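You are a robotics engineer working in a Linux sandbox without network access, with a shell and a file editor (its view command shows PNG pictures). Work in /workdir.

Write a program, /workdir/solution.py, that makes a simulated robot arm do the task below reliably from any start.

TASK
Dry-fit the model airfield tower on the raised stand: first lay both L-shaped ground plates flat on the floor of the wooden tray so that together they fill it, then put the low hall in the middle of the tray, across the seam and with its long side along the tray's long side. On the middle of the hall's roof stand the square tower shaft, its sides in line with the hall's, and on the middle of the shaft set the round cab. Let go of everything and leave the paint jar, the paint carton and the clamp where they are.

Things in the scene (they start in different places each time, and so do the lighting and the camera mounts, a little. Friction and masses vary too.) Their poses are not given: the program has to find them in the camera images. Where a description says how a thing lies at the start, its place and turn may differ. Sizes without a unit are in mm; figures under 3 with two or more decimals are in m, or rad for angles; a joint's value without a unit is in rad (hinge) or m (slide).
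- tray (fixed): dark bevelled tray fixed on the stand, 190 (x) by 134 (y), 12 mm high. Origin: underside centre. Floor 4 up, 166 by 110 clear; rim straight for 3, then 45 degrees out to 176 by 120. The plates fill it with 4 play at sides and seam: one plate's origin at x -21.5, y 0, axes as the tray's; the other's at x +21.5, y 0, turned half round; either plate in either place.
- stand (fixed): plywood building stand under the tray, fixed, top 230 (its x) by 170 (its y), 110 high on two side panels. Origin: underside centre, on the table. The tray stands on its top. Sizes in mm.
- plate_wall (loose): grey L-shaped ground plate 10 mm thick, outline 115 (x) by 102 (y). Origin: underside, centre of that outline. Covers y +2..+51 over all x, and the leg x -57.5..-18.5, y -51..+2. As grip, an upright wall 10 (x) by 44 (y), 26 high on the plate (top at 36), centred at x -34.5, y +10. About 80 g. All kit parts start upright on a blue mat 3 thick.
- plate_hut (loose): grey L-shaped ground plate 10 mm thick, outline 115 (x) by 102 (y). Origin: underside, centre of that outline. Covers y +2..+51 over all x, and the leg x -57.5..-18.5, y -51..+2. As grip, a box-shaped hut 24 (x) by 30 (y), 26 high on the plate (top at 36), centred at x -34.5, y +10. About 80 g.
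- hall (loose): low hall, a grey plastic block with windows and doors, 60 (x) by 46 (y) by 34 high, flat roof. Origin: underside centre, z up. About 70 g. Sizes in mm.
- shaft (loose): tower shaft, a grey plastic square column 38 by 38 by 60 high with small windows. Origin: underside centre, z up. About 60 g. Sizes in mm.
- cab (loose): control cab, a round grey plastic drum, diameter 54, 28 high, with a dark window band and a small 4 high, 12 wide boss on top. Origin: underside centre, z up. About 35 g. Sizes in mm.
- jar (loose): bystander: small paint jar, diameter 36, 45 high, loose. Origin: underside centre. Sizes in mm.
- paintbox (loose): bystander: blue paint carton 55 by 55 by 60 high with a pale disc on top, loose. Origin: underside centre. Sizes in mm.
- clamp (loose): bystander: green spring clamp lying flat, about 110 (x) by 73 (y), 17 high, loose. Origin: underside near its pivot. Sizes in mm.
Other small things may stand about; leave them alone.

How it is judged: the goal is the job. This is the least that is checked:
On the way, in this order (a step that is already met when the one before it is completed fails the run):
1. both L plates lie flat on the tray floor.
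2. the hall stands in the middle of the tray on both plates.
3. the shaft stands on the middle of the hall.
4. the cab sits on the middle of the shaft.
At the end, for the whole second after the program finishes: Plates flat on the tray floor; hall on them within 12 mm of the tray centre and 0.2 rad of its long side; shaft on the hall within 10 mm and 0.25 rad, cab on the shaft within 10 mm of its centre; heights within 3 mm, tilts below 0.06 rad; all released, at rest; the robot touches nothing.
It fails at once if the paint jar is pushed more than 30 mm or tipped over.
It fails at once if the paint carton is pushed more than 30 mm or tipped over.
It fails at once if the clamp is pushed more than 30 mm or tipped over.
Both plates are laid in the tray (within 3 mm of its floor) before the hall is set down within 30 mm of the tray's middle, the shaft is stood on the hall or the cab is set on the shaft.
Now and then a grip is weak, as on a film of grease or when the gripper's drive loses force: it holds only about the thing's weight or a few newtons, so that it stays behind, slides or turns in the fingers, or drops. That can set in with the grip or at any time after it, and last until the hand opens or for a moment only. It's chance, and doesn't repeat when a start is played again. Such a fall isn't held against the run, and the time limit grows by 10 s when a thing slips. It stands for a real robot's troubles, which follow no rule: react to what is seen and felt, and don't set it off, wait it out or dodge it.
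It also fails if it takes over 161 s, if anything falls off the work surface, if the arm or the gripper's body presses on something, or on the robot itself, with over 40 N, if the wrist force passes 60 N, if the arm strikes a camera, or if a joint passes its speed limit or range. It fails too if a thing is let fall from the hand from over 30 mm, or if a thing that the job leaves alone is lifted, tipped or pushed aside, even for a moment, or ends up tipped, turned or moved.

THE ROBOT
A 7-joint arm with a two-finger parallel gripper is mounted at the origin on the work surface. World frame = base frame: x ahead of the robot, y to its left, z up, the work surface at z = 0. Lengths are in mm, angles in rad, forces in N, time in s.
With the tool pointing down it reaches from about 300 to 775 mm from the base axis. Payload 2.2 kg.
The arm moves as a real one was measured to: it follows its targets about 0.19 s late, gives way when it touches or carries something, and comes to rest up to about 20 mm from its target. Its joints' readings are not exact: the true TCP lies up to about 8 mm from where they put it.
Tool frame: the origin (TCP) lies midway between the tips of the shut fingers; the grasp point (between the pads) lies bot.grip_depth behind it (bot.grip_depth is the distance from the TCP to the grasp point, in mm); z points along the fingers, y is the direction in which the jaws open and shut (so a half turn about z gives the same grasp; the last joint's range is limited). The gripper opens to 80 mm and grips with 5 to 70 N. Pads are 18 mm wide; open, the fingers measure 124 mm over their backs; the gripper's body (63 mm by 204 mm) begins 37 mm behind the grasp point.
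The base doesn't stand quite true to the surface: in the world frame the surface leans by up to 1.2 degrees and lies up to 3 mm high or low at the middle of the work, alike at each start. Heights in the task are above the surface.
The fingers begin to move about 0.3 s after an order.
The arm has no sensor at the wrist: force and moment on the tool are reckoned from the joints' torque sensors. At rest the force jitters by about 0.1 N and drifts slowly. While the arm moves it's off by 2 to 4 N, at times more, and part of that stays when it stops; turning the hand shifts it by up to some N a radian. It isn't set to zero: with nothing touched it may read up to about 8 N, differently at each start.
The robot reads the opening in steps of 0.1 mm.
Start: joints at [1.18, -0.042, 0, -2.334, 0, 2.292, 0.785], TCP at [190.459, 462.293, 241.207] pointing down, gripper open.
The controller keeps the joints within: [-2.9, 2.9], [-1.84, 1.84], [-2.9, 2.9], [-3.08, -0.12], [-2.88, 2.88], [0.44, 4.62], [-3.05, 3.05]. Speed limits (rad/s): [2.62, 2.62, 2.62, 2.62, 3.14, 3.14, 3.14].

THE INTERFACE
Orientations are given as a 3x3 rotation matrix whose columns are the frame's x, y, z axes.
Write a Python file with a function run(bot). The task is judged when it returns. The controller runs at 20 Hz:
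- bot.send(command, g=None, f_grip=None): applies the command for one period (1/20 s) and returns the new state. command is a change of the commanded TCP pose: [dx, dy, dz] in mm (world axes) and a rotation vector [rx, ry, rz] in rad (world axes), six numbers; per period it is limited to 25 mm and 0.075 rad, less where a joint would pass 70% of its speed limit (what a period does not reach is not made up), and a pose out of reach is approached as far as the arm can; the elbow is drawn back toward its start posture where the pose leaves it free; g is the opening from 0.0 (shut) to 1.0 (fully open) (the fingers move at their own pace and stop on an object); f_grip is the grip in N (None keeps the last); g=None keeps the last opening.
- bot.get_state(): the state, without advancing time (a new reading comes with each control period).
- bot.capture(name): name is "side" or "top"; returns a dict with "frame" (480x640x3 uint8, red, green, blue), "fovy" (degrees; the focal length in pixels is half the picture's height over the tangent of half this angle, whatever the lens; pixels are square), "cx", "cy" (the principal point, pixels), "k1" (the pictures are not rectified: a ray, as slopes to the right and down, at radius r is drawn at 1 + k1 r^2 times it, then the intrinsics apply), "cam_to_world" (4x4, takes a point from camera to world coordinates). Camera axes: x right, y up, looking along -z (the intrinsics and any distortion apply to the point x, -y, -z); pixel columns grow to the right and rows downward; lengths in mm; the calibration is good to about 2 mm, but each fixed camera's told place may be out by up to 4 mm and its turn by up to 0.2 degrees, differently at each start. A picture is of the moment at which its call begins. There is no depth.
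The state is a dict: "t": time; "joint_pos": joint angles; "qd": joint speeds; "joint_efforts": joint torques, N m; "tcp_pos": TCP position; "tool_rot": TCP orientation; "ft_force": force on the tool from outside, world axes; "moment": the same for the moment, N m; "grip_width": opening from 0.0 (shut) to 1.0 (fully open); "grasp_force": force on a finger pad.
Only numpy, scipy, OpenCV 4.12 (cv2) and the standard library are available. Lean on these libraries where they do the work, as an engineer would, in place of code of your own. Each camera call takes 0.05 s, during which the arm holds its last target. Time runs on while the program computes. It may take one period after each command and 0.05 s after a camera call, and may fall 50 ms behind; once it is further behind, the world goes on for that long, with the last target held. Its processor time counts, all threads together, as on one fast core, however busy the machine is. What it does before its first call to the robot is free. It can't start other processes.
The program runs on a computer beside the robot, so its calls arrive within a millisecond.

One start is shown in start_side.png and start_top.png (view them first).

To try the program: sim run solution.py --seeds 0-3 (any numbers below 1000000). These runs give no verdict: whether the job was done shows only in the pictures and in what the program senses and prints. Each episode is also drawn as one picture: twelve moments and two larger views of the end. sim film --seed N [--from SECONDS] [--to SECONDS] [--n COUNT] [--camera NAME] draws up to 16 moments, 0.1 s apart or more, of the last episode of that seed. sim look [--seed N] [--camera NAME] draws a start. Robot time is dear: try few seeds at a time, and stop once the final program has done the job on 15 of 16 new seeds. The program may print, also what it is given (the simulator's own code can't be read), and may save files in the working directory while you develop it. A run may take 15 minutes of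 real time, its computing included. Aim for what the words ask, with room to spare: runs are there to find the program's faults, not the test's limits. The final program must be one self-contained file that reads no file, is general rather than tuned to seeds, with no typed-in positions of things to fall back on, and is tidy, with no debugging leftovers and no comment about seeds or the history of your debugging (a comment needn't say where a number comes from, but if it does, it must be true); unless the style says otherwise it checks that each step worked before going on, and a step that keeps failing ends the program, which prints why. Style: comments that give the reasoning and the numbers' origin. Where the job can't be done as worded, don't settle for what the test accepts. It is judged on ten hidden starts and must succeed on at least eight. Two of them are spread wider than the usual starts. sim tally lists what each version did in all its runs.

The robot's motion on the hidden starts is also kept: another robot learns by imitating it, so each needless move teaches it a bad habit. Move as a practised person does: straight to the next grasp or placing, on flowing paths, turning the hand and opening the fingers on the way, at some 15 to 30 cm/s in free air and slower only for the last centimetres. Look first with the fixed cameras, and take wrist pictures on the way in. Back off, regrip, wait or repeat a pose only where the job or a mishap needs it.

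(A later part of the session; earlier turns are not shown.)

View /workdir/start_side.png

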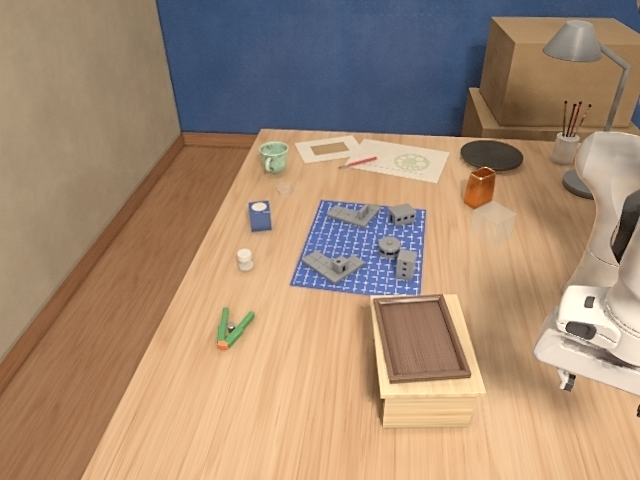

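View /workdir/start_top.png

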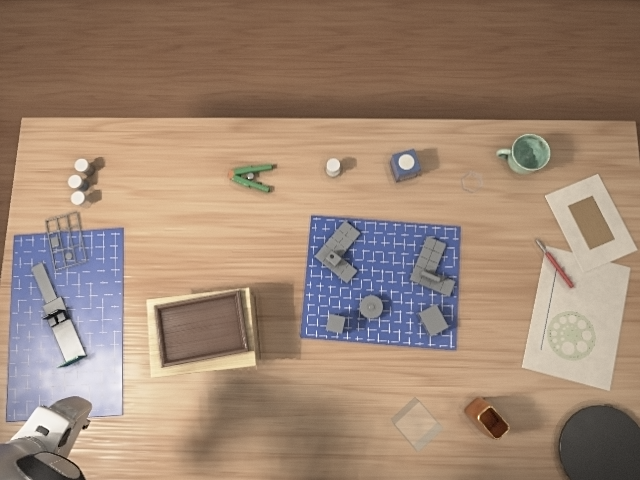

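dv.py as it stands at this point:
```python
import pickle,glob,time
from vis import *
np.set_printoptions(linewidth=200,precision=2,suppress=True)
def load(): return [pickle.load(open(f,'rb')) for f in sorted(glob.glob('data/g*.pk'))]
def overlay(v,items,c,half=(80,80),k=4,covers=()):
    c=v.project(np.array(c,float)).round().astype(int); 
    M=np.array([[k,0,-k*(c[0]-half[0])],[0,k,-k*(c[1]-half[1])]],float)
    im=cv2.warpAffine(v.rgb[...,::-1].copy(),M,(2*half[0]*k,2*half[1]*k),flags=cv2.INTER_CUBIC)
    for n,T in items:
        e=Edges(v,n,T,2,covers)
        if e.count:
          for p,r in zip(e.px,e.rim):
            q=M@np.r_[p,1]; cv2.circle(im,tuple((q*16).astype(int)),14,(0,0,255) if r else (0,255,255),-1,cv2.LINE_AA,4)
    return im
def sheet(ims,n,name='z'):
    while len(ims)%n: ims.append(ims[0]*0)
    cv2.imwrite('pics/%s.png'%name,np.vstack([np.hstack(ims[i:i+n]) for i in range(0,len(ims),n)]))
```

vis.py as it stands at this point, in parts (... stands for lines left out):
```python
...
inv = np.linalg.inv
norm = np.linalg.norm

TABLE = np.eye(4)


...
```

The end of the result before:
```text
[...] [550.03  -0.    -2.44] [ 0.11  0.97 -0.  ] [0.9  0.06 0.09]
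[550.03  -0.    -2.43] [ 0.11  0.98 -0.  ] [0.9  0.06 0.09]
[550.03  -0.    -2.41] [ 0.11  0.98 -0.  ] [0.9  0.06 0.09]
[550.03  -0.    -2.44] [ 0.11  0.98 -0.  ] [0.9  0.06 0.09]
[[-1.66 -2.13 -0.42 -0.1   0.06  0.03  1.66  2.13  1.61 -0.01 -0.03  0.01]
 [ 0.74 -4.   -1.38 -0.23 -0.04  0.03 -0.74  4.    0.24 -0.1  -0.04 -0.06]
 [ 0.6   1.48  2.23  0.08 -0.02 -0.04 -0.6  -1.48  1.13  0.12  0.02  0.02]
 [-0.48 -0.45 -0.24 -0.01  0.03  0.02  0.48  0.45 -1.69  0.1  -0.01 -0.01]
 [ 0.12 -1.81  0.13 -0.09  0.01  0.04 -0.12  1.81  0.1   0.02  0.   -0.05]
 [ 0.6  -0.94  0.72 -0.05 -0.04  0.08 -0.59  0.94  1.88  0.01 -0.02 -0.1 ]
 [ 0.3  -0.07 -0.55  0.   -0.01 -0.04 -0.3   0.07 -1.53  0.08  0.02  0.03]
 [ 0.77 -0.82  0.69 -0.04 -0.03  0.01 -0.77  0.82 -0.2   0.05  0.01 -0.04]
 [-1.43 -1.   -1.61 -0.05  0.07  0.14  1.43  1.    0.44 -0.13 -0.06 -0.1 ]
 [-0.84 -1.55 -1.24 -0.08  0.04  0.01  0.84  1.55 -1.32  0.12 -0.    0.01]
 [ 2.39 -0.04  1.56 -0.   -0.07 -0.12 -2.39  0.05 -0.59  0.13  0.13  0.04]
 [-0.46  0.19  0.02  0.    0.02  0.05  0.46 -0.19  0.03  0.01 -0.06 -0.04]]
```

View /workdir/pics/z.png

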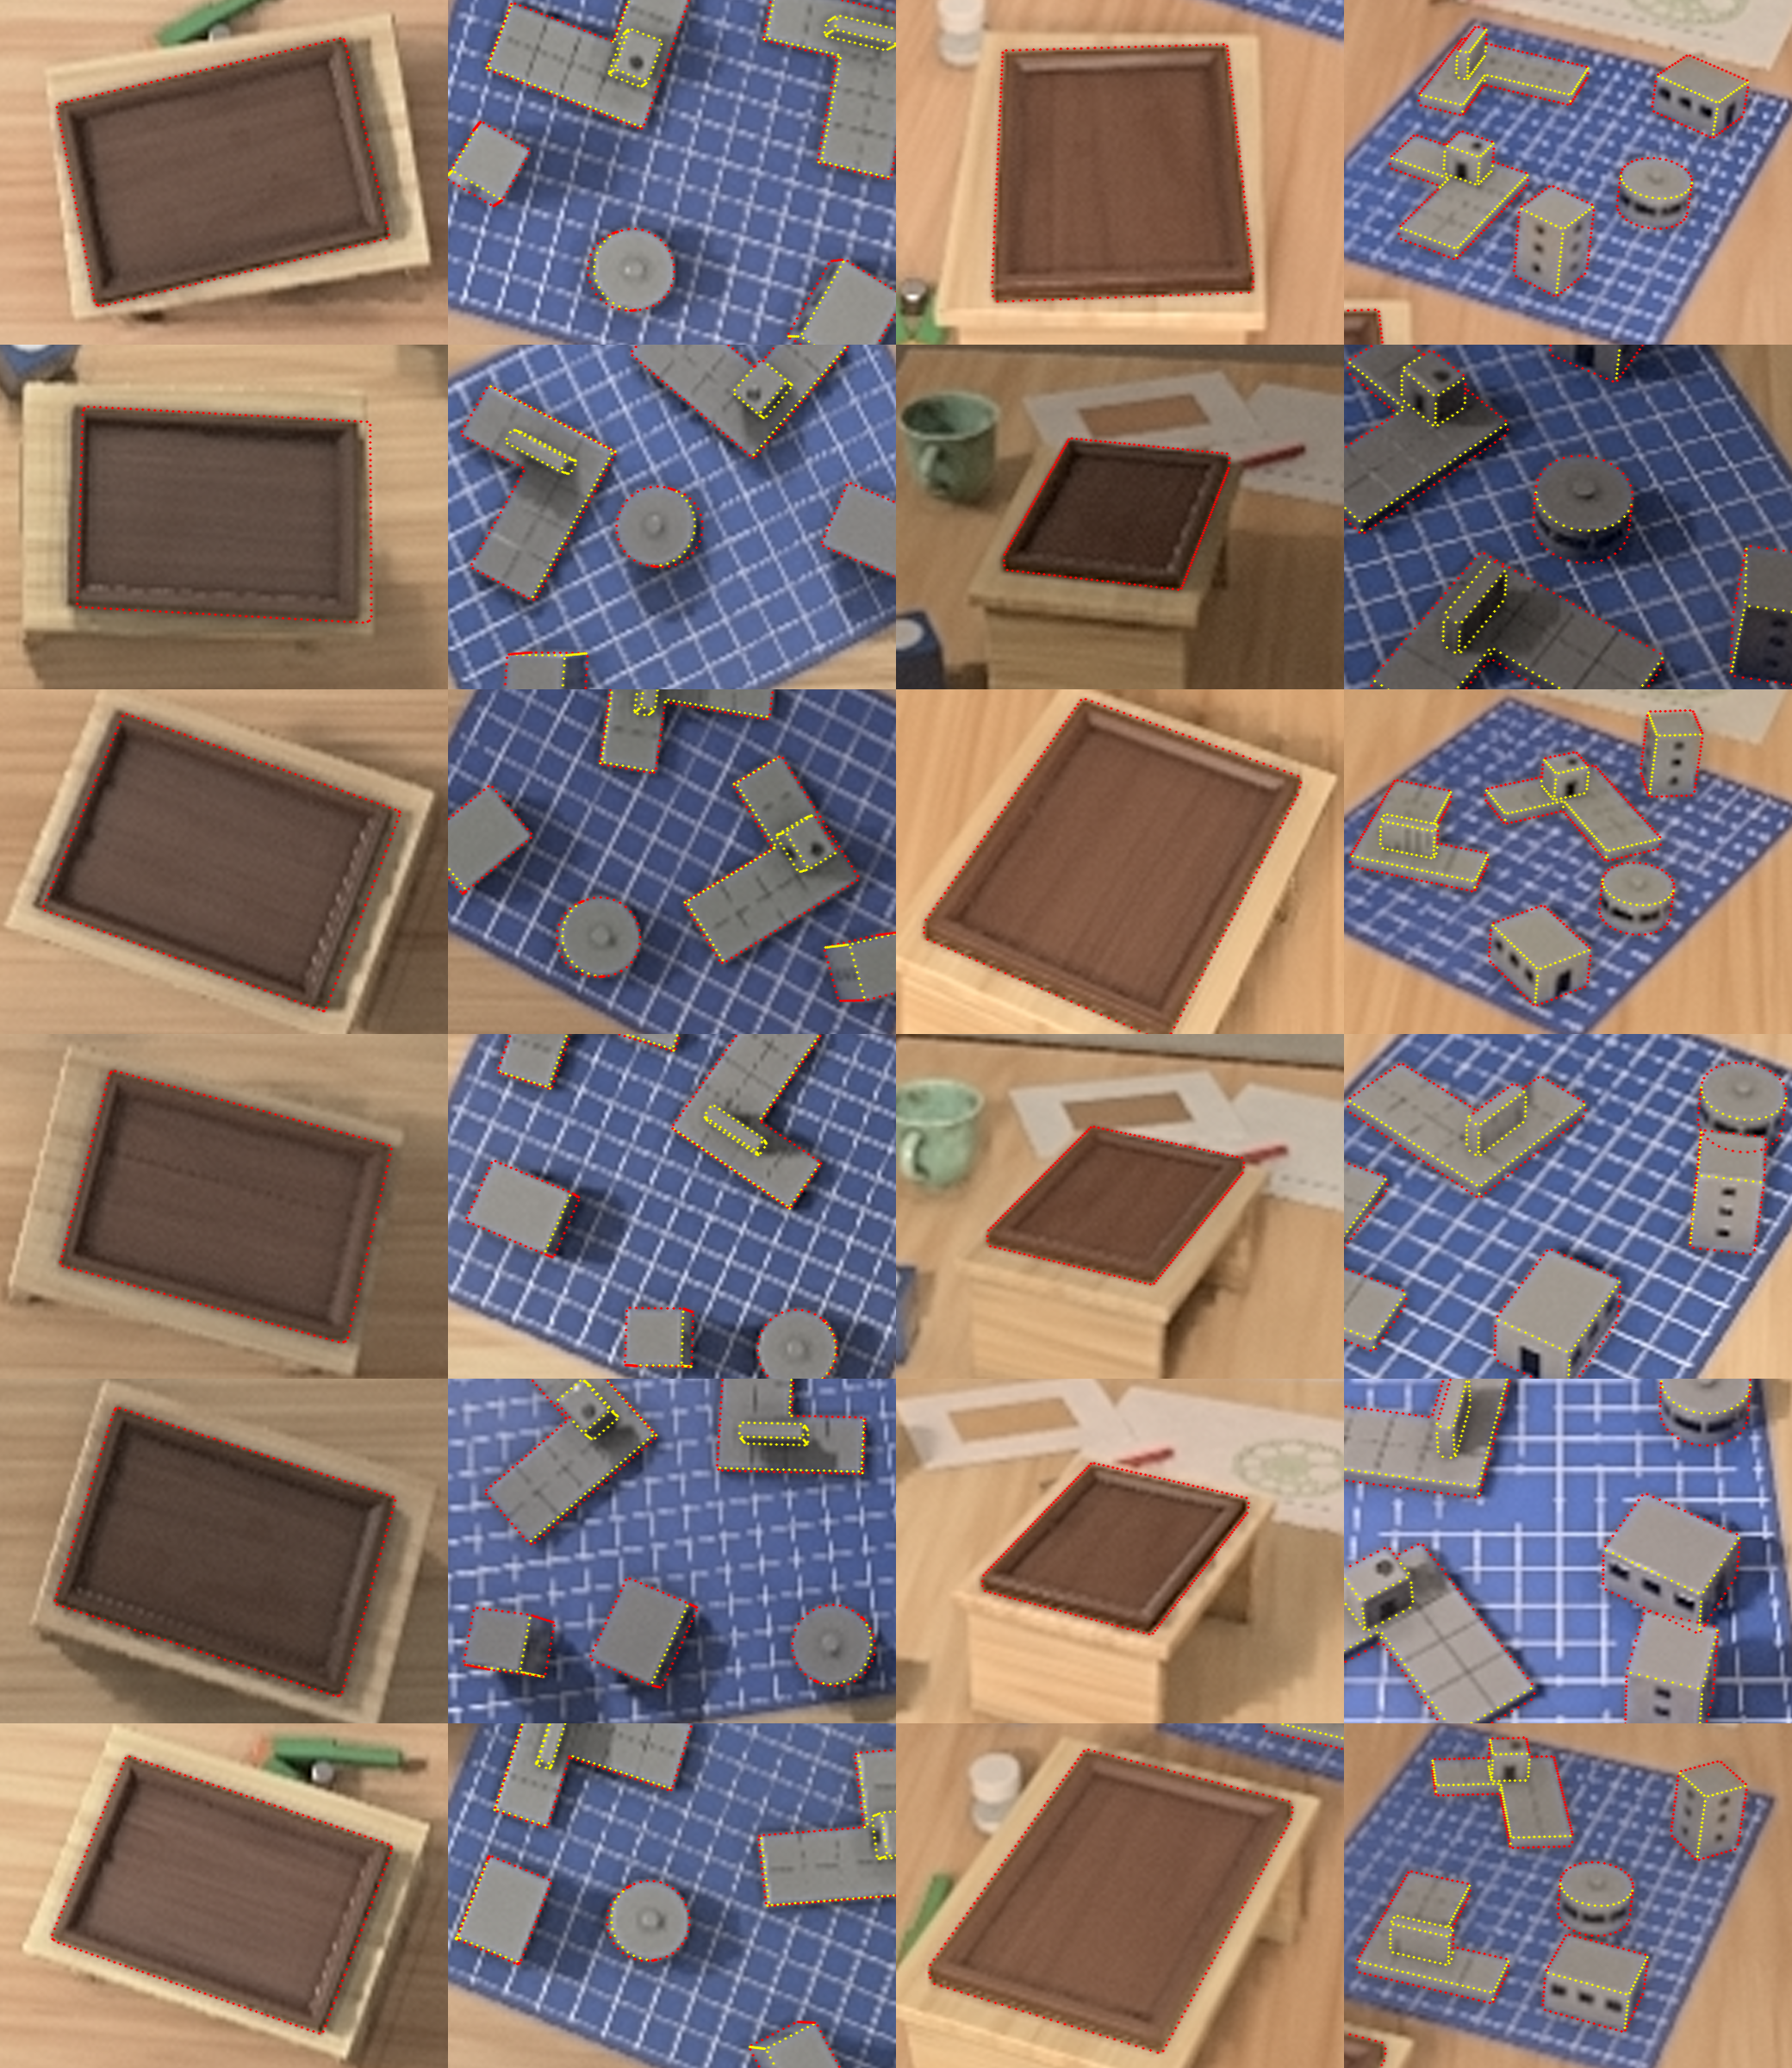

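```bash
cd /workdir; sed -i 's/^TABLE = np.eye(4)/TABLE = frame(rot_of(np.radians([0.11, 0.98, 0])), [550, 0, -2.4]) @ pose(-550)/' vis.py
cat > e1b.py <<'E'
import pickle,time
def run(bot):
    log=[];shots=[]
    sh=[bot.capture('top'),bot.capture('side')]
    top,side=View(sh[0]),View(sh[1])
    Tt,s=find_tray(top); pl,sp=find_kit(top,side)
    r=max(pl,key=lambda r:r[0][1]-r[1][1]); Tp=r[0][0]
    s=bot.get_state()
    def meas(s): return inv(TABLE)@frame(s['tool_rot'],s['tcp_pos'])
    DOWN=np.diag([1,-1,-1,1.])
    st={'cmd':meas(s),'s':s,'ref':np.r_[meas(s)[:3,3],yaw_of(meas(s))],'bias':np.zeros(6),'ki':0}
    hist=deque([st['ref']]*5,5)
    def step(ref,g=None,f=None):
        hist.append(ref)
        m=meas(st['s']); old=pose(*hist[0])@DOWN
        e=np.r_[old[:3,3]-m[:3,3],vec_of(old[:3,:3]@m[:3,:3].T)]
        st['bias']+=st['ki']*e
        T=nudged(pose(*ref)@DOWN,st['bias']); c=st['cmd']; R=TABLE[:3,:3]
        s=bot.send(np.r_[R@(T[:3,3]-c[:3,3]),R@vec_of(T[:3,:3]@c[:3,:3].T)],g,f)
        st.update(cmd=T,s=s,ref=ref); log.append(dict(s,ref=ref,cmd=T,m=meas(s),bias=st['bias'].copy()))
    def go(to,T,hold=0,**k):
        a=st['ref'];to=np.array(to,float)
        for u in np.linspace(0,1,int(T*20)+1)[1:]: step(a+(to-a)*(10*u**3-15*u**4+6*u**5),**k)
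        for i in range(int(hold*20)): step(to,**k)
    def snap(tag): shots.append((tag,st['s'],bot.capture('top'),bot.capture('side')))
    g=apply(Tp,[-34.5,10,0]); az=np.arctan2(g[1],g[0])
    slot=Tt@pose(-21.5,0,4); p=apply(slot,[-34.5,10,0]); az2=np.arctan2(p[1],p[0])
    y0=az+.785+wrap(yaw_of(Tp)+np.pi/2-az-.785,np.pi)
    y1=az2+.785+wrap(y0+yaw_of(slot)-yaw_of(Tp)-az2-.785)
    go([g[0],g[1],230,y0],3,1.5); snap('high')
    go([g[0],g[1],70,y0],1.2,1.5); snap('low')
    st['ki']=0.1; go(st['ref'],0.1,2); snap('low2')
    go([g[0],g[1],21,y0],1,1); snap('at')
    st['ki']=0; go(st['ref'],0.1,1.8,g=0,f=40); snap('shut')
    st['ki']=0.1; go([g[0],g[1],180,y0],1.2,0.5); snap('up')
    go([p[0],p[1],180,y1],3,0.5); snap('over')
    go([p[0],p[1],155,y1],0.8,1); snap('near')
    st['ki']=0; f0=st['s']['ft_force'][2]
    for i in range(70):
        step(st['ref']-[0,0,.75,0])
        if st['s']['ft_force'][2]-f0>12: break
    go(st['ref'],0.1,0.6); snap('down')
    go(st['ref'],0.1,1,g=0.5); go(st['ref']+[0,0,100,0],1,0.3); snap('off')
    pickle.dump(dict(log=log,shots=shots,first=sh,Tt=Tt,Tp=Tp),open('data/e1_%d.pk'%(Tt[0,3]),'wb'))
E
cat vis.py e1b.py > e1.py; sim run e1.py --seeds 0; ls data pics
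cat > p1.py <<'E'
from dv import *
import sys
d=pickle.load(open(sys.argv[1],'rb'))
np.set_printoptions(precision=1)
for l in d['log'][::3]:
    m=l['m'];c=l['cmd']
    print('%.2f'%l['t'],l['ref'][:3],'m-ref',m[:3,3]-l['ref'][:3],'m-cmd',m[:3,3]-c[:3,3],np.degrees(vec_of(m[:3,:3]@c[:3,:3].T)),'F',l['ft_force'],'%.1f %.1f'%(l['grip_width']*80,l['grasp_force']))
E
python3 p1.py data/e1_*.pk
```

```text
seed 0: ran (30.32 s, 1.52 s of it while the program computed)
  peaks (forces smoothed over 0.04 s; joint_speed as a share of its limit): {'wrist_N': 17.27, 'joint_speed': 0.52}
seed 0 drawn, picture: /workdir/pics/film_13_0.png
1 run
data:
e1_637.pk
g1799214594287_911.pk
g1799214594313_912.pk
g1799214614419_1278.pk
g1799214615675_1283.pk
g1799214616233_1287.pk
g1799214616294_1284.pk
g1799214622528_1889.pk
g1799214622919_1892.pk
g1799214624329_1898.pk
g1799214624418_1895.pk
g1799214629676_2500.pk
g1799214629849_2497.pk

pics:
all_side.png
all_top.png
film_13_0.png
look_1.png
z.png
1.68 [186.3 462.4 233.4] m-ref [-0.  0. -0.] m-cmd [-0.  0. -0.] [-0.4 -0.8  0. ] F [ 2.8  3.4 -5.8] 80.0 0.0
1.82 [187.3 460.1 233.4] m-ref [-1.1  2.3  0. ] m-cmd [-1.1  2.3  0. ] [-0.4 -0.8 -0. ] F [ 3.1  3.3 -5.7] 80.0 0.0
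1.98 [191.6 451.  233.4] m-ref [-5.1 11.4  0. ] m-cmd [-5.1 11.4  0. ] [-0.4 -0.8 -0.2] F [ 2.9  3.8 -5.9] 80.0 0.0
2.12 [200.5 431.6 233.3] m-ref [-10.7  27.7  -1.3] m-cmd [-10.7  27.7  -1.3] [-0.6 -0.7 -0.4] F [ 0.6  5.6 -7.4] 80.0 0.0
2.27 [215.  400.4 233.2] m-ref [-15.5  46.   -5. ] m-cmd [-15.5  46.   -5. ] [-1.2 -0.4 -0.6] F [-1.5  6.6 -6.1] 80.0 0.0
2.42 [235.2 356.7 233. ] m-ref [-19.5  63.6  -6.6] m-cmd [-19.5  63.6  -6.6] [-1.6  0.1 -0.9] F [ 0.5  6.2 -6.8] 80.0 0.0
2.58 [260.9 301.1 232.8] m-ref [-22.7  79.1  -5.7] m-cmd [-22.7  79.1  -5.7] [-1.6  0.6 -1.3] F [ 1.3  5.8 -5.9] 80.0 0.0
2.73 [291.3 235.3 232.5] m-ref [-23.8  90.3  -3.9] m-cmd [-23.8  90.3  -3.9] [-1.7  0.7 -1.6] F [ 0.6  5.9 -7.4] 80.0 0.0
2.88 [325.5 161.5 232.2] m-ref [-24.7  97.   -2.4] m-cmd [-24.7  97.   -2.4] [-1.4  0.5 -1.8] F [ 2.1  6.2 -7. ] 80.0 0.0
3.02 [362.1  82.4 231.9] m-ref [-29.6 102.8  -1.1] m-cmd [-29.6 102.8  -1.1] [-0.8  0.4 -2. ] F [ 2.3  4.6 -7.1] 80.0 0.0
3.17 [399.7   1.2 231.6] m-ref [-40.2 112.4   0.2] m-cmd [-40.2 112.4   0.2] [-0.   0.1 -2. ] F [ 1.4  5.6 -5.4] 80.0 0.0
3.33 [436.7 -78.9 231.3] m-ref [-57.1 124.5   0.3] m-cmd [-57.1 124.5   0.3] [ 0.9  0.2 -1.9] F [ 1.1  5.2 -6.9] 80.0 0.0
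3.48 [ 471.8 -154.8  231. ] m-ref [-70.3 134.2   4.2] m-cmd [-70.3 134.2   4.2] [ 1.7 -0.3 -1.6] F [ 0.1  6.1 -5.6] 80.0 0.0
3.62 [ 503.6 -223.6  230.7] m-ref [-77.3 137.7   8.2] m-cmd [-77.3 137.7   8.2] [ 2.7 -0.7 -1.5] F [ 0.7  4.1 -7.1] 80.0 0.0
3.77 [ 531.  -282.7  230.5] m-ref [-76.1 131.7  11.7] m-cmd [-76.1 131.7  11.7] [ 3.4 -1.7 -1.7] F [ 0.8  3.7 -5.4] 80.0 0.0
3.92 [ 553.1 -330.5  230.3] m-ref [-68.3 116.1  14.6] m-cmd [-68.3 116.1  14.6] [ 2.1 -2.9 -1.8] F [-0.9  5.6 -5.7] 80.0 0.0
4.08 [ 569.5 -365.9  230.2] m-ref [-59.1 100.6  13.2] m-cmd [-59.1 100.6  13.2] [ 0.6 -2.3 -1.5] F [ 0.7  4.9 -5.6] 80.0 0.0
4.22 [ 580.2 -389.1  230.1] m-ref [-48.8  86.7   7.2] m-cmd [-48.8  86.7   7.2] [-0.2 -1.3 -1.2] F [ 2.7  4.6 -5.5] 80.0 0.0
4.38 [ 585.9 -401.4  230. ] m-ref [-40.2  72.2   0.5] m-cmd [-40.2  72.2   0.5] [-0.6 -0.5 -1. ] F [ 0.   4.7 -6.8] 80.0 0.0
4.53 [ 587.8 -405.5  230. ] m-ref [-33.2  59.9  -3.3] m-cmd [-33.2  59.9  -3.3] [-0.6 -0.2 -0.9] F [ 0.7  4.  -4.7] 80.0 0.0
4.67 [ 588.  -405.8  230. ] m-ref [-27.5  53.9  -4.4] m-cmd [-27.5  53.9  -4.4] [-0.2 -0.4 -1. ] F [-0.8  5.1 -6.2] 80.0 0.0
4.83 [ 588.  -405.8  230. ] m-ref [-24.4  52.9  -4.3] m-cmd [-24.4  52.9  -4.3] [ 0.1 -0.7 -0.6] F [-0.8  4.6 -6.2] 80.0 0.0
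4.97 [ 588.  -405.8  230. ] m-ref [-23.   52.5  -5.2] m-cmd [-23.   52.5  -5.2] [ 0.1 -0.7 -0.1] F [-1.2  4.6 -6.7] 80.0 0.0
5.12 [ 588.  -405.8  230. ] m-ref [-22.5  51.9  -6.7] m-cmd [-22.5  51.9  -6.7] [ 0.2 -0.5  0.4] F [-0.8  4.3 -5.7] 80.0 0.0
5.28 [ 588.  -405.8  230. ] m-ref [-22.2  51.1  -7.9] m-cmd [-22.2  51.1  -7.9] [ 0.3 -0.4  0.7] F [-0.8  3.9 -4.8] 80.0 0.0
5.42 [ 588.  -405.8  230. ] m-ref [-21.7  50.5  -8.8] m-cmd [-21.7  50.5  -8.8] [ 0.3 -0.3  0.8] F [-0.4  4.1 -4.8] 80.0 0.0
5.58 [ 588.  -405.8  230. ] m-ref [-21.3  50.3  -9.3] m-cmd [-21.3  50.3  -9.3] [ 0.4 -0.3  0.9] F [-0.2  4.1 -5.2] 80.0 0.0
5.72 [ 588.  -405.8  230. ] m-ref [-21.2  50.4  -9.2] m-cmd [-21.2  50.4  -9.2] [ 0.4 -0.2  0.9] F [-0.1  3.8 -5. ] 80.0 0.0
5.88 [ 588.  -405.8  230. ] m-ref [-21.2  50.5  -9. ] m-cmd [-21.2  50.5  -9. ] [ 0.5 -0.2  0.9] F [ 0.   4.  -5.4] 80.0 0.0
6.03 [ 588.  -405.8  230. ] m-ref [-21.4  50.6  -8.8] m-cmd [-21.4  50.6  -8.8] [ 0.5 -0.2  0.9] F [ 0.1  4.  -5.6] 80.0 0.0
6.28 [ 588.  -405.8  229.9] m-ref [-21.5  50.7  -8.6] m-cmd [-21.5  50.7  -8.6] [ 0.6 -0.2  0.9] F [ 0.5  4.1 -6. ] 80.0 0.0
6.42 [ 588.  -405.8  224.3] m-ref [-21.6  50.7  -3. ] m-cmd [-21.6  50.7  -3. ] [ 0.7 -0.2  0.9] F [ 0.6  4.1 -5.8] 80.0 0.0
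6.58 [ 588.  -405.8  205.6] m-ref [-21.5  51.3  14.5] m-cmd [-21.5  51.3  14.5] [ 0.8 -0.1  0.9] F [ 0.7  4.  -5.1] 80.0 0.0
6.72 [ 588.  -405.8  174.5] m-ref [-22.7  52.6  38.3] m-cmd [-22.7  52.6  38.3] [1.2 0.1 0.9] F [ 1.7  5.  -3.8] 80.0 0.0
6.88 [ 588.  -405.8  137.6] m-ref [-23.5  52.7  50.9] m-cmd [-23.5  52.7  50.9] [1.3 0.1 0.8] F [ 0.5  5.6 -3.4] 80.0 0.0
7.03 [ 588.  -405.8  103.6] m-ref [-24.4  52.8  46.9] m-cmd [-24.4  52.8  46.9] [1.1 0.3 0.7] F [ 1.1  2.6 -5.9] 80.0 0.0
7.17 [ 588.  -405.8   80.3] m-ref [-25.2  53.2  30.9] m-cmd [-25.2  53.2  30.9] [1.1 0.6 0.8] F [ 1.3  4.8 -4.8] 80.0 0.0
7.33 [ 588.  -405.8   70.8] m-ref [-26.2  53.7  10.7] m-cmd [-26.2  53.7  10.7] [1.1 0.8 0.7] F [ 1.2  2.7 -6.2] 80.0 0.0
7.47 [ 588.  -405.8   70. ] m-ref [-27.2  54.4  -3.4] m-cmd [-27.2  54.4  -3.4] [1.2 0.9 0.7] F [ 2.5  3.1 -6.4] 80.0 0.0
7.62 [ 588.  -405.8   70. ] m-ref [-27.2  54.2  -5.2] m-cmd [-27.2  54.2  -5.2] [1.3 0.8 0.8] F [ 2.7  4.6 -5.3] 80.0 0.0
7.78 [ 588.  -405.8   70. ] m-ref [-26.9  53.9  -5. ] m-cmd [-26.9  53.9  -5. ] [1.3 0.8 0.8] F [ 2.9  5.2 -5.6] 80.0 0.0
7.92 [ 588.  -405.8   70. ] m-ref [-26.7  53.8  -5.2] m-cmd [-26.7  53.8  -5.2] [1.3 0.8 0.8] F [ 2.9  5.1 -5.5] 80.0 0.0
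8.07 [ 588.  -405.8   70. ] m-ref [-26.6  53.8  -5.3] m-cmd [-26.6  53.8  -5.3] [1.3 0.8 0.8] F [ 3.1  5.2 -5.5] 80.0 0.0
8.22 [ 588.  -405.8   70. ] m-ref [-26.6  53.8  -5.5] m-cmd [-26.6  53.8  -5.5] [1.3 0.8 0.8] F [ 2.8  5.  -5.2] 80.0 0.0
8.38 [ 588.  -405.8   70. ] m-ref [-26.5  53.7  -5.6] m-cmd [-26.5  53.7  -5.6] [1.3 0.8 0.8] F [ 2.7  4.9 -5.2] 80.0 0.0
8.53 [ 588.  -405.8   70. ] m-ref [-26.4  53.7  -5.7] m-cmd [-26.4  53.7  -5.7] [1.3 0.8 0.8] F [ 2.5  4.9 -5. ] 80.0 0.0
8.68 [ 588.  -405.8   70. ] m-ref [-26.4  53.6  -5.7] m-cmd [-26.4  53.6  -5.7] [1.3 0.8 0.8] F [ 2.5  4.9 -5.1] 80.0 0.0
8.82 [ 588.  -405.8   70. ] m-ref [-26.3  53.6  -5.8] m-cmd [-26.3  53.6  -5.8] [1.3 0.8 0.8] F [ 2.5  5.  -5. ] 80.0 0.0
9.07 [ 588.  -405.8   70. ] m-ref [-26.3  53.6  -5.9] m-cmd [-28.9  58.9  -6.5] [1.4 0.9 0.9] F [ 2.3  4.7 -5. ] 80.0 0.0
9.22 [ 588.  -405.8   70. ] m-ref [-25.2  51.   -3.9] m-cmd [-35.7  72.4  -6.2] [1.6 0.9 1.1] F [ 0.4  5.6 -5.8] 80.0 0.0
9.38 [ 588.  -405.8   70. ] m-ref [-19.4  39.    2.5] m-cmd [-37.   74.6  -0.4] [1. 0. 1.] F [ 1.3  6.3 -6.9] 80.0 0.0
9.53 [ 588.  -405.8   70. ] m-ref [-13.   23.7   5.4] m-cmd [-35.7  69.5   3.7] [ 0.3 -0.8  0.6] F [ 1.3  4.9 -6.8] 80.0 0.0
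9.68 [ 588.  -405.8   70. ] m-ref [-8.  11.9  3.7] m-cmd [-34.1  63.5   3.6] [ 0.1 -1.   0.3] F [-0.2  3.1 -4.9] 80.0 0.0
9.82 [ 588.  -405.8   70. ] m-ref [-3.5  4.7  0.4] m-cmd [-31.5  59.1   1. ] [ 0.1 -1.   0.1] F [ 0.9  3.9 -4.9] 80.0 0.0
9.97 [ 588.  -405.8   70. ] m-ref [ 0.2  1.1 -2.2] m-cmd [-28.4  56.4  -1.7] [ 0.1 -0.9  0. ] F [-0.3  3.  -3.9] 80.0 0.0
10.12 [ 588.  -405.8   70. ] m-ref [ 2.6 -0.6 -3. ] m-cmd [-25.8  54.8  -3.3] [ 0.1 -0.9  0.1] F [ 0.1  5.2 -4.6] 80.0 0.0
10.28 [ 588.  -405.8   70. ] m-ref [ 3.4 -1.4 -2.5] m-cmd [-24.1  53.8  -3.7] [ 0.1 -0.8  0.2] F [ 0.3  4.  -5.4] 80.0 0.0
10.43 [ 588.  -405.8   70. ] m-ref [ 3.4 -1.8 -1.9] m-cmd [-23.   52.9  -3.7] [ 0.1 -0.9  0.2] F [ 0.6  4.5 -5.3] 80.0 0.0
10.57 [ 588.  -405.8   70. ] m-ref [ 3.1 -2.  -1.9] m-cmd [-22.3  52.2  -4.4] [ 0.1 -0.9  0.2] F [ 0.5  4.7 -5.5] 80.0 0.0
10.72 [ 588.  -405.8   70. ] m-ref [ 2.9 -2.1 -2. ] m-cmd [-21.6  51.4  -5. ] [ 0.1 -0.9  0.3] F [ 0.8  4.6 -5.1] 80.0 0.0
10.88 [ 588.  -405.8   70. ] m-ref [ 2.9 -2.2 -2.1] m-cmd [-20.8  50.7  -5.7] [ 0.1 -0.9  0.4] F [ 0.8  4.8 -4.9] 80.0 0.0
11.03 [ 588.  -405.8   70. ] m-ref [ 2.9 -2.2 -2.1] m-cmd [-19.9  50.1  -6.4] [ 0.1 -0.9  0.5] F [ 0.8  4.9 -5.1] 80.0 0.0
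11.28 [ 588.  -405.8   69.9] m-ref [ 2.8 -2.2 -2.1] m-cmd [-19.1  49.4  -7. ] [ 0.1 -0.9  0.6] F [ 0.4  4.7 -5.5] 80.0 0.0
11.43 [ 588.  -405.8   67.2] m-ref [ 2.8 -2.2  0.7] m-cmd [-18.3  48.8  -4.9] [ 0.1 -1.   0.7] F [ 0.5  4.7 -5.4] 80.0 0.0
11.57 [ 588.  -405.8   58.5] m-ref [ 2.8 -2.1  9.3] m-cmd [-17.5  48.2   3.3] [ 0.1 -1.   0.8] F [ 0.8  4.6 -5.3] 80.0 0.0
11.72 [ 588.  -405.8   45.5] m-ref [ 1.1 -1.  19.6] m-cmd [-18.5  48.8  14.4] [ 0.3 -0.8  0.8] F [ 2.5  3.7 -4.2] 80.0 0.0
11.88 [ 588.  -405.8   32.5] m-ref [-2.5  1.3 23.3] m-cmd [-22.   51.   20.5] [ 0.9 -0.   0.9] F [ 2.8  3.5 -4.7] 80.0 0.0
12.03 [ 588.  -405.8   23.8] m-ref [-5.4  3.2 17.2] m-cmd [-26.   53.5  17.4] [1.5 0.8 0.9] F [ 1.3  2.4 -5.5] 80.0 0.0
12.18 [ 588.  -405.8   21.1] m-ref [-6.3  3.8  4.9] m-cmd [-28.6  55.1   7.1] [1.6 1.1 0.9] F [ 1.   4.  -6.3] 80.0 0.0
12.32 [ 588.  -405.8   21. ] m-ref [-4.8  3.1  1.2] m-cmd [-29.   55.5   3.7] [1.5 1.1 0.9] F [-0.8  5.9 -4.8] 80.0 0.2
12.47 [ 588.  -405.8   21. ] m-ref [-4.1  2.6  1.3] m-cmd [-29.6  55.9   4.1] [1.4 1.1 0.8] F [-1.   5.8 -3.4] 80.0 1.0
12.62 [ 588.  -405.8   21. ] m-ref [-3.3  2.1  1.4] m-cmd [-30.   56.1   4.7] [1.4 1.1 0.8] F [-0.6  6.2 -3.3] 80.0 1.3
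12.78 [ 588.  -405.8   21. ] m-ref [-2.7  1.7  1.6] m-cmd [-30.4  56.3   5.2] [1.4 1.  0.8] F [-0.4  6.7 -3.1] 80.0 1.4
12.93 [ 588.  -405.8   21. ] m-ref [-2.2  1.3  1.7] m-cmd [-30.6  56.4   5.8] [1.4 1.  0.8] F [-0.3  6.1 -2.8] 80.0 1.6
13.07 [ 588.  -405.8   21. ] m-ref [-1.5  0.9  1.7] m-cmd [-30.4  56.3   6.4] [1.3 1.  0.8] F [ 0.1  6.  -2.2] 80.0 1.7
13.22 [ 588.  -405.8   21. ] m-ref [-0.8  0.4  1.8] m-cmd [-30.1  56.    6.9] [1.3 0.9 0.8] F [-0.4  5.7 -1.8] 80.0 1.9
13.47 [ 588.  -405.8   21. ] m-ref [-0.1 -0.1  1.8] m-cmd [-29.4  55.6   7. ] [1.3 0.9 0.8] F [-1.6  5.6 -1.7] 80.0 2.1
13.62 [ 588.  -405.8   21. ] m-ref [ 0.  -0.1  1.8] m-cmd [-29.3  55.5   7. ] [1.3 0.9 0.8] F [-1.6  5.6 -1.7] 80.0 2.1
13.78 [ 588.  -405.8   21. ] m-ref [-0.  -0.5  1.9] m-cmd [-29.4  55.1   7.1] [1.2 0.9 0.8] F [ 0.4  5.  -3.2] 69.3 3.7
13.93 [ 588.  -405.8   21. ] m-ref [ 1.6 -0.7  2.2] m-cmd [-27.7  55.    7.4] [1.1 0.7 0.9] F [ 0.   5.  -1.6] 54.7 8.0
14.07 [ 588.  -405.8   21. ] m-ref [ 2.5 -0.6  2.4] m-cmd [-26.9  55.    7.6] [1.1 0.6 0.9] F [-0.7  5.4 -3.9] 39.8 3.0
14.22 [ 588.  -405.8   21. ] m-ref [ 3.5 -1.   2.4] m-cmd [-25.8  54.6   7.6] [1.  0.4 0.9] F [-3.2  6.5  0.7] 24.7 3.7
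14.38 [ 588.  -405.8   21. ] m-ref [ 2.9 -1.9  2.5] m-cmd [-26.4  53.7   7.6] [1.  0.4 0.8] F [-1.4  5.6 -1.1] 9.9 5.6
14.53 [ 588.  -405.8   21. ] m-ref [ 2.9 -2.   2.5] m-cmd [-26.4  53.6   7.6] [1.  0.4 0.8] F [-0.8  5.1 -1.2] 9.7 40.7
14.68 [ 588.  -405.8   21. ] m-ref [ 2.9 -2.   2.5] m-cmd [-26.4  53.6   7.6] [1.  0.4 0.8] F [-0.7  5.1 -1.4] 9.7 40.7
14.82 [ 588.  -405.8   21. ] m-ref [ 2.9 -2.   2.5] m-cmd [-26.4  53.6   7.6] [1.  0.4 0.8] F [-0.7  5.1 -1.3] 9.7 40.7
14.97 [ 588.  -405.8   21. ] m-ref [ 2.9 -2.   2.5] m-cmd [-26.4  53.6   7.6] [1.  0.4 0.8] F [-0.7  5.1 -1.3] 9.7 40.7
15.12 [ 588.  -405.8   21. ] m-ref [ 2.9 -2.   2.5] m-cmd [-26.4  53.6   7.6] [1.  0.4 0.8] F [-0.8  5.1 -1.1] 9.7 40.7
15.38 [ 588.  -405.8   21.1] m-ref [ 2.9 -2.   2.4] m-cmd [-26.1  53.4   7.8] [1.  0.3 0.8] F [-0.9  5.1 -1.1] 9.7 40.8
15.53 [ 588.  -405.8   26.6] m-ref [ 2.9 -2.  -3.2] m-cmd [-25.2  52.8   3. ] [0.9 0.1 0.8] F [-1.   5.  -1.1] 9.7 40.8
15.68 [ 588.  -405.8   45.2] m-ref [  3.   -2.1 -21.6] m-cmd [-24.2  52.1 -15. ] [ 0.7 -0.   0.8] F [-0.7  5.2 -3.9] 9.7 40.5
15.82 [ 588.  -405.8   76.1] m-ref [  4.1  -2.6 -50.1] m-cmd [-22.3  51.  -45.9] [ 0.5 -0.4  0.8] F [-1.3  4.8 -9.2] 9.7 40.5
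15.97 [ 588.  -405.8  112.9] m-ref [  7.3  -4.6 -67.4] m-cmd [-17.4  48.  -70.5] [ 0.1 -1.   0.9] F [  1.    5.7 -10.7] 9.7 40.5
16.12 [ 588.  -405.8  146.6] m-ref [  8.9  -5.6 -59.5] m-cmd [-13.4  45.5 -71.6] [ 0.1 -1.2  0.9] F [ 0.2  4.4 -9.6] 9.7 40.5
16.27 [ 588.  -405.8  169.7] m-ref [  7.7  -4.7 -31.6] m-cmd [-12.   44.7 -49.8] [ 0.3 -1.2  0.9] F [ 2.   4.3 -7.9] 9.7 40.5
16.43 [ 588.  -405.8  179.2] m-ref [ 4.4 -2.6 -0.3] m-cmd [-13.4  45.6 -19.3] [ 0.4 -1.4  0.9] F [ 1.2  4.2 -8.1] 9.7 40.5
16.57 [ 588.  -405.8  180. ] m-ref [ 2.  -1.3 17.2] m-cmd [-14.7  46.3   2.1] [ 0.4 -1.4  0.9] F [ 2.1  4.3 -7.3] 9.7 40.5
16.73 [ 588.  -405.8  180. ] m-ref [-0.1 -0.2 15.4] m-cmd [-16.3  47.    5.8] [ 0.5 -1.2  0.8] F [ 1.8  4.4 -7.3] 9.7 40.5
16.88 [ 588.  -405.8  180. ] m-ref [-3.8  2.   9. ] m-cmd [-20.4  49.4   3.3] [ 0.9 -0.5  0.8] F [ 2.8  3.3 -5.5] 9.7 40.5
17.02 [ 588.  -405.8  180. ] m-ref [-5.4  3.   4.6] m-cmd [-23.3  51.2   1.1] [1.3 0.1 0.8] F [ 1.9  2.7 -5. ] 9.7 40.5
17.27 [ 588.  -405.2  180. ] m-ref [-5.9  2.8  1.7] m-cmd [-25.5  52.   -1. ] [1.6 0.6 0.9] F [ 1.8  3.2 -5.1] 9.7 40.5
17.43 [ 588.4 -401.3  180. ] m-ref [-5.9 -0.9  1.6] m-cmd [-27.3  49.3  -0.6] [1.8 0.9 1.3] F [ 1.2  2.6 -5.3] 9.7 40.5
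17.57 [ 589.3 -391.8  180. ] m-ref [-4.6 -9.3  1.5] m-cmd [-27.5  41.5  -0.1] [1.9 0.8 2. ] F [-0.3  1.7 -7.7] 9.7 40.5
17.73 [ 591.  -375.4  180. ] m-ref [ -2.3 -21.   -0.7] m-cmd [-26.   29.5  -2.1] [2.  0.6 2.9] F [-0.8  3.1 -7.2] 9.7 40.5
17.88 [ 593.4 -351.6  180. ] m-ref [  1.4 -32.6  -5.6] m-cmd [-22.1  16.   -7.6] [2.  0.4 4. ] F [ 0.6  2.4 -7.9] 9.7 40.5
18.02 [ 596.5 -320.4  180. ] m-ref [  4.9 -40.8  -8.6] m-cmd [-17.    5.  -12.7] [1.9 0.4 5.1] F [ 3.1  1.4 -6.6] 9.7 40.5
18.18 [ 600.3 -282.6  180. ] m-ref [  6.7 -45.7  -7.2] m-cmd [-12.5  -2.6 -13.8] [1.8 0.4 6.2] F [ 2.2  1.9 -8.5] 9.7 40.5
18.32 [ 604.6 -239.5  180. ] m-ref [  6.1 -48.1  -3.3] m-cmd [ -9.9  -7.1 -11.7] [1.7 0.5 7.2] F [ 2.9 -0.3 -6.8] 9.7 40.5
18.48 [ 609.3 -192.7  180. ] m-ref [  3.2 -48.7   0.3] m-cmd [-9.9 -8.9 -8.7] [1.6 0.7 7.9] F [ 4.5  2.5 -6.7] 9.7 40.5
18.62 [ 614.1 -143.9  180. ] m-ref [ -1.  -48.    2.2] m-cmd [-12.1  -8.5  -6.5] [1.4 0.9 8.3] F [ 2.5  3.7 -8.5] 9.7 40.5
18.77 [619.  -95.1 180. ] m-ref [ -5.2 -45.8   2.5] m-cmd [-15.6  -5.8  -5.4] [1.2 1.  8.4] F [ 5.3  2.1 -7.6] 9.7 40.5
18.93 [623.7 -48.2 180. ] m-ref [ -8.5 -42.4   2.2] m-cmd [-19.3  -1.4  -5. ] [1.  1.1 8.2] F [ 6.1  0.8 -6.9] 9.7 40.5
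19.07 [628.   -5.1 180. ] m-ref [-10.4 -38.1   1.8] m-cmd [-22.7   4.3  -4.8] [0.9 1.1 7.7] F [ 5.4  0.1 -7.3] 9.7 40.5
19.23 [631.8  32.6 180. ] m-ref [-12.4 -33.    1.8] m-cmd [-26.7  10.9  -4.3] [0.7 1.1 7. ] F [ 7.1  1.2 -6.8] 9.7 40.5
19.38 [634.9  63.8 180. ] m-ref [-16.  -27.1   2.2] m-cmd [-33.3  18.2  -3.4] [0.6 1.  6. ] F [ 5.5 -0.3 -9.4] 9.7 40.5
19.52 [637.3  87.7 180. ] m-ref [-16.7 -20.8   4.4] m-cmd [-38.1  25.5  -0.3] [0.4 0.5 4.9] F [ 6.6 -0.1 -7. ] 9.7 40.5
19.68 [638.9 104.1 180. ] m-ref [-12.8 -14.2   5.3] m-cmd [-38.2  33.1   2.1] [ 0.4 -0.2  3.8] F [ 5.2  0.  -5.9] 9.7 40.5
19.82 [639.9 113.6 180. ] m-ref [-6.7 -7.5  3.1] m-cmd [-35.   40.4   1.3] [ 0.4 -1.   2.7] F [ 5.9 -1.5 -7.3] 9.7 40.5
19.98 [640.3 117.4 180. ] m-ref [-1.1 -2.  -0.3] m-cmd [-30.6  46.5  -1.5] [ 0.3 -1.5  1.8] F [ 6.  -0.7 -5.8] 9.7 40.5
20.12 [640.3 118.  180. ] m-ref [ 2.3  0.8 -2.6] m-cmd [-27.1  49.8  -4.2] [ 0.2 -1.5  1.2] F [ 6.   0.7 -5.9] 9.7 40.5
20.27 [640.3 118.  180. ] m-ref [ 3.9  1.1 -2.8] m-cmd [-24.6  50.5  -5.3] [ 0.  -1.4  1. ] F [ 6.  -0.2 -7.1] 9.7 40.5
20.43 [640.3 118.  180. ] m-ref [ 4.   1.1 -1.8] m-cmd [-23.3  50.8  -5. ] [-0.1 -1.4  0.8] F [ 6.7 -0.5 -7.6] 9.7 40.5
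20.57 [640.3 118.  180. ] m-ref [ 3.7  1.1 -1.4] m-cmd [-22.4  51.1  -5. ] [-0.3 -1.3  0.6] F [ 7.5 -0.5 -7.7] 9.7 40.5
20.82 [640.3 118.  179.6] m-ref [ 3.1  0.9 -1.2] m-cmd [-21.9  51.3  -5.3] [-0.5 -1.3  0.5] F [ 7.9 -0.2 -7.5] 9.7 40.5
20.98 [640.3 118.  175.5] m-ref [3.1 0.9 2.9] m-cmd [-21.1  51.5  -1.7] [-0.6 -1.3  0.3] F [ 7.8  0.  -7.7] 9.7 40.5
21.12 [640.3 118.  167.5] m-ref [ 3.   0.9 10.5] m-cmd [-20.3  51.8   5.8] [-0.8 -1.3  0.1] F [ 7.7  0.  -7.1] 9.7 40.5
21.27 [640.3 118.  159.5] m-ref [ 2.   0.8 14.3] m-cmd [-20.4  52.   10.9] [-1.  -0.9 -0.1] F [ 7.8  0.8 -5.2] 9.7 40.5
21.43 [640.3 118.  155.4] m-ref [ 0.1  0.6 10.1] m-cmd [-21.9  52.    8.6] [-1.2 -0.1 -0.3] F [ 8.6  1.8 -5.9] 9.7 40.5
21.57 [640.3 118.  155. ] m-ref [-1.2  0.5  2.7] m-cmd [-23.3  52.1   2.7] [-1.4  0.8 -0.6] F [ 7.9  0.8 -7.5] 9.7 40.5
21.73 [640.3 118.  155. ] m-ref [-0.6  0.7 -1.3] m-cmd [-23.1  52.5  -1. ] [-1.4  1.  -0.7] F [ 7.2  0.6 -7.4] 9.7 40.5
21.88 [640.3 118.  155. ] m-ref [ 0.3  0.6 -2. ] m-cmd [-22.2  52.6  -2.2] [-1.4  1.  -0.7] F [ 6.9  0.7 -6.6] 9.7 40.5
22.02 [640.3 118.  155. ] m-ref [ 1.4  0.4 -2.2] m-cmd [-21.   52.5  -3.1] [-1.3  0.9 -0.6] F [ 6.4  1.1 -6.5] 9.7 40.5
22.18 [640.3 118.  155. ] m-ref [ 1.9  0.3 -2.6] m-cmd [-19.9  52.5  -4.1] [-1.2  0.8 -0.6] F [ 6.1  0.9 -6.4] 9.7 40.5
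22.32 [640.3 118.  155. ] m-ref [ 2.2  0.3 -2.8] m-cmd [-19.1  52.6  -5.2] [-1.2  0.7 -0.5] F [ 6.2  1.3 -6.7] 9.7 40.5
22.48 [640.3 118.  155. ] m-ref [ 2.3  0.4 -3. ] m-cmd [-18.3  52.8  -6.2] [-1.2  0.7 -0.5] F [ 6.4  1.4 -6.4] 9.7 40.5
22.73 [640.3 118.  153.5] m-ref [ 2.4  0.4 -1.6] m-cmd [-18.   52.9  -5.1] [-1.2  0.7 -0.5] F [ 6.3  1.1 -6.8] 9.7 40.5
22.88 [640.3 118.  151.2] m-ref [2.2 0.4 0.1] m-cmd [-18.2  52.8  -3.4] [-1.1  0.6 -0.5] F [ 6.5  1.9 -6.3] 9.7 40.5
23.02 [640.3 118.  149. ] m-ref [1.5 0.3 1.1] m-cmd [-18.8  52.8  -2.4] [-1.1  0.6 -0.5] F [ 7.   0.4 -5.7] 9.7 40.5
23.18 [640.3 118.  146.8] m-ref [0.8 0.2 1.9] m-cmd [-19.6  52.6  -1.6] [-1.1  0.6 -0.5] F [ 7.2  0.3 -6.3] 9.7 40.5
23.32 [640.3 118.  144.5] m-ref [0.  0.1 2.8] m-cmd [-20.3  52.5  -0.7] [-1.1  0.6 -0.5] F [ 7.3  0.8 -6. ] 9.7 40.5
23.48 [640.3 118.  142.2] m-ref [-0.7  0.   3.7] m-cmd [-21.1  52.4   0.2] [-1.1  0.6 -0.5] F [ 7.4  0.9 -5.8] 9.7 40.5
23.62 [640.3 118.  140. ] m-ref [-1.4 -0.1  4.7] m-cmd [-21.8  52.3   1.2] [-1.1  0.6 -0.5] F [ 7.5 -0.2 -6.3] 9.7 40.5
23.77 [640.3 118.  137.8] m-ref [-2.1 -0.2  5.6] m-cmd [-22.5  52.2   2.1] [-1.1  0.6 -0.5] F [ 7.2 -0.4 -5.7] 9.7 40.5
23.93 [640.3 118.  135.5] m-ref [-2.6 -0.3  6.3] m-cmd [-23.   52.2   2.8] [-1.1  0.6 -0.5] F [ 7.4 -0.2 -6.3] 9.7 40.5
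24.07 [640.3 118.  133.2] m-ref [-2.8 -0.3  6.5] m-cmd [-23.2  52.1   3. ] [-1.1  0.6 -0.5] F [ 8.  -0.2 -7.5] 9.7 40.6
24.23 [640.3 118.  131. ] m-ref [-2.  -0.1  7.7] m-cmd [-22.3  52.3   4.1] [-1.   0.4 -0.4] F [ 8.9 -0.4 -5.2] 9.7 40.7
24.38 [640.3 118.  128.8] m-ref [-1.4 -0.   9.2] m-cmd [-21.7  52.4   5.7] [-1.   0.2 -0.4] F [ 9.1 -0.8 -4.2] 9.7 40.8
24.52 [640.3 118.  126.5] m-ref [-0.7  0.1 10.8] m-cmd [-21.   52.5   7.2] [-1.   0.  -0.4] F [ 8.2 -0.1 -3.5] 9.7 40.9
24.68 [640.3 118.  124.2] m-ref [ 0.1  0.2 12.3] m-cmd [-20.3  52.7   8.8] [-0.9 -0.1 -0.4] F [ 8.2  0.7 -2.3] 9.7 41.0
24.82 [640.3 118.  122. ] m-ref [ 0.6  0.3 13.9] m-cmd [-19.7  52.8  10.4] [-0.9 -0.3 -0.4] F [ 7.3  1.  -0.9] 9.7 41.5
24.98 [640.3 118.  119.8] m-ref [ 0.7  0.4 16. ] m-cmd [-19.7  52.8  12.5] [-0.9 -0.3 -0.4] F [ 7.6  0.8 -0.9] 9.7 41.4
25.12 [640.3 118.  117.5] m-ref [ 1.3  0.5 16.8] m-cmd [-19.1  53.   13.3] [-0.8 -0.4 -0.4] F [4.9 0.2 1.1] 9.7 41.6
25.27 [640.3 118.  115.2] m-ref [ 1.3  0.5 19.1] m-cmd [-19.1  53.   15.5] [-0.8 -0.4 -0.4] F [4.4 0.3 1.3] 9.7 41.6
25.43 [640.3 118.  113. ] m-ref [ 1.3  0.5 21.2] m-cmd [-19.   53.   17.7] [-0.8 -0.5 -0.4] F [4.3 0.5 2.2] 9.7 41.7
25.57 [640.3 118.  110.8] m-ref [ 1.5  0.6 23.3] m-cmd [-18.8  53.   19.8] [-0.8 -0.6 -0.4] F [3.8 0.4 3.8] 9.7 41.8
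25.73 [640.3 118.  108.5] m-ref [ 1.7  0.6 25.5] m-cmd [-18.6  53.   22. ] [-0.8 -0.7 -0.4] F [3.5 0.4 5.6] 9.7 42.0
25.88 [640.3 118.  108.5] m-ref [ 1.9  0.6 25.4] m-cmd [-18.5  53.1  21.9] [-0.8 -0.7 -0.4] F [3.2 0.6 6.4] 9.7 42.1
26.02 [640.3 118.  108.5] m-ref [ 1.9  0.6 25.4] m-cmd [-18.5  53.1  21.9] [-0.8 -0.7 -0.4] F [3.2 0.5 6.4] 9.7 42.1
26.18 [640.3 118.  108.5] m-ref [ 1.9  0.6 25.4] m-cmd [-18.5  53.1  21.9] [-0.8 -0.7 -0.4] F [3.2 0.4 6.3] 9.7 42.1
26.32 [640.3 118.  108.5] m-ref [ 1.9  0.6 25.4] m-cmd [-18.5  53.1  21.9] [-0.8 -0.7 -0.4] F [3.1 0.4 6.4] 9.7 42.1
26.57 [640.3 118.  108.5] m-ref [ 1.9  0.6 25.4] m-cmd [-18.5  53.1  21.9] [-0.8 -0.7 -0.4] F [3.3 0.3 6.4] 9.7 42.1
26.73 [640.3 118.  108.5] m-ref [ 1.9  0.6 25.4] m-cmd [-18.5  53.1  21.9] [-0.8 -0.7 -0.4] F [3.2 0.4 6.4] 9.7 42.1
26.88 [640.3 118.  108.5] m-ref [ 1.9  0.9 25.3] m-cmd [-18.5  53.4  21.8] [-0.7 -0.7 -0.4] F [4.6 1.7 5.1] 11.9 6.3
27.02 [640.3 118.  108.5] m-ref [ 1.9  2.7 25.5] m-cmd [-18.5  55.1  22. ] [-0.6 -0.8 -0.4] F [4.8 5.2 6.7] 25.3 6.7
27.18 [640.3 118.  108.5] m-ref [ 0.7  9.1 25.7] m-cmd [-19.6  61.5  22.2] [-0.2 -0.7 -0.1] F [3.2 2.8 8.9] 38.3 7.8
27.32 [640.3 118.  108.5] m-ref [ 0.6  9.9 25.8] m-cmd [-19.8  62.3  22.2] [-0.2 -0.7 -0. ] F [2.9 4.2 8.8] 39.9 7.8
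27.48 [640.3 118.  108.5] m-ref [ 0.6  9.9 25.8] m-cmd [-19.8  62.3  22.2] [-0.2 -0.7 -0. ] F [2.6 4.2 8.7] 40.0 7.8
27.62 [640.3 118.  108.5] m-ref [ 0.6  9.9 25.8] m-cmd [-19.8  62.3  22.2] [-0.2 -0.7 -0. ] F [2.8 4.  8.8] 40.0 7.8
27.77 [640.3 118.  111.2] m-ref [ 0.6  9.9 23.1] m-cmd [-19.8  62.3  19.6] [-0.2 -0.7 -0. ] F [2.8 4.  8.4] 40.0 7.7
27.93 [640.3 118.  124.8] m-ref [0.6 9.9 9.6] m-cmd [-19.7  62.3   6.1] [-0.2 -0.8 -0. ] F [3.9 4.1 4.6] 40.0 5.7
28.07 [640.3 118.  149.2] m-ref [  0.8   9.9 -14.4] m-cmd [-19.6  62.3 -17.9] [-0.2 -0.8 -0.1] F [ 7.4  1.6 -5.1] 40.0 0.9
28.23 [640.3 118.  176.8] m-ref [  2.1   5.1 -37.9] m-cmd [-18.3  57.5 -41.5] [-0.3 -1.  -0.4] F [ 6.3  0.5 -9.5] 40.0 0.0
28.38 [640.3 118.  198.1] m-ref [  3.1   1.5 -39.3] m-cmd [-17.3  53.9 -42.8] [-0.4 -0.9 -0.6] F [ 8.1  0.6 -8.4] 40.0 0.0
28.52 [640.3 118.  207.6] m-ref [  3.3   1.3 -20.4] m-cmd [-17.1  53.7 -23.9] [-0.4 -1.1 -0.6] F [ 7.2 -0.8 -7.1] 40.0 0.0
28.68 [640.3 118.  208.5] m-ref [ 2.1  1.1 -2.6] m-cmd [-18.3  53.6  -6.1] [-0.4 -1.3 -0.6] F [ 8.   1.8 -7. ] 40.0 0.0
28.82 [640.3 118.  208.5] m-ref [1.6 1.1 1.3] m-cmd [-18.7  53.5  -2.3] [-0.4 -1.4 -0.6] F [ 7.4  2.  -8. ] 40.0 0.0
```

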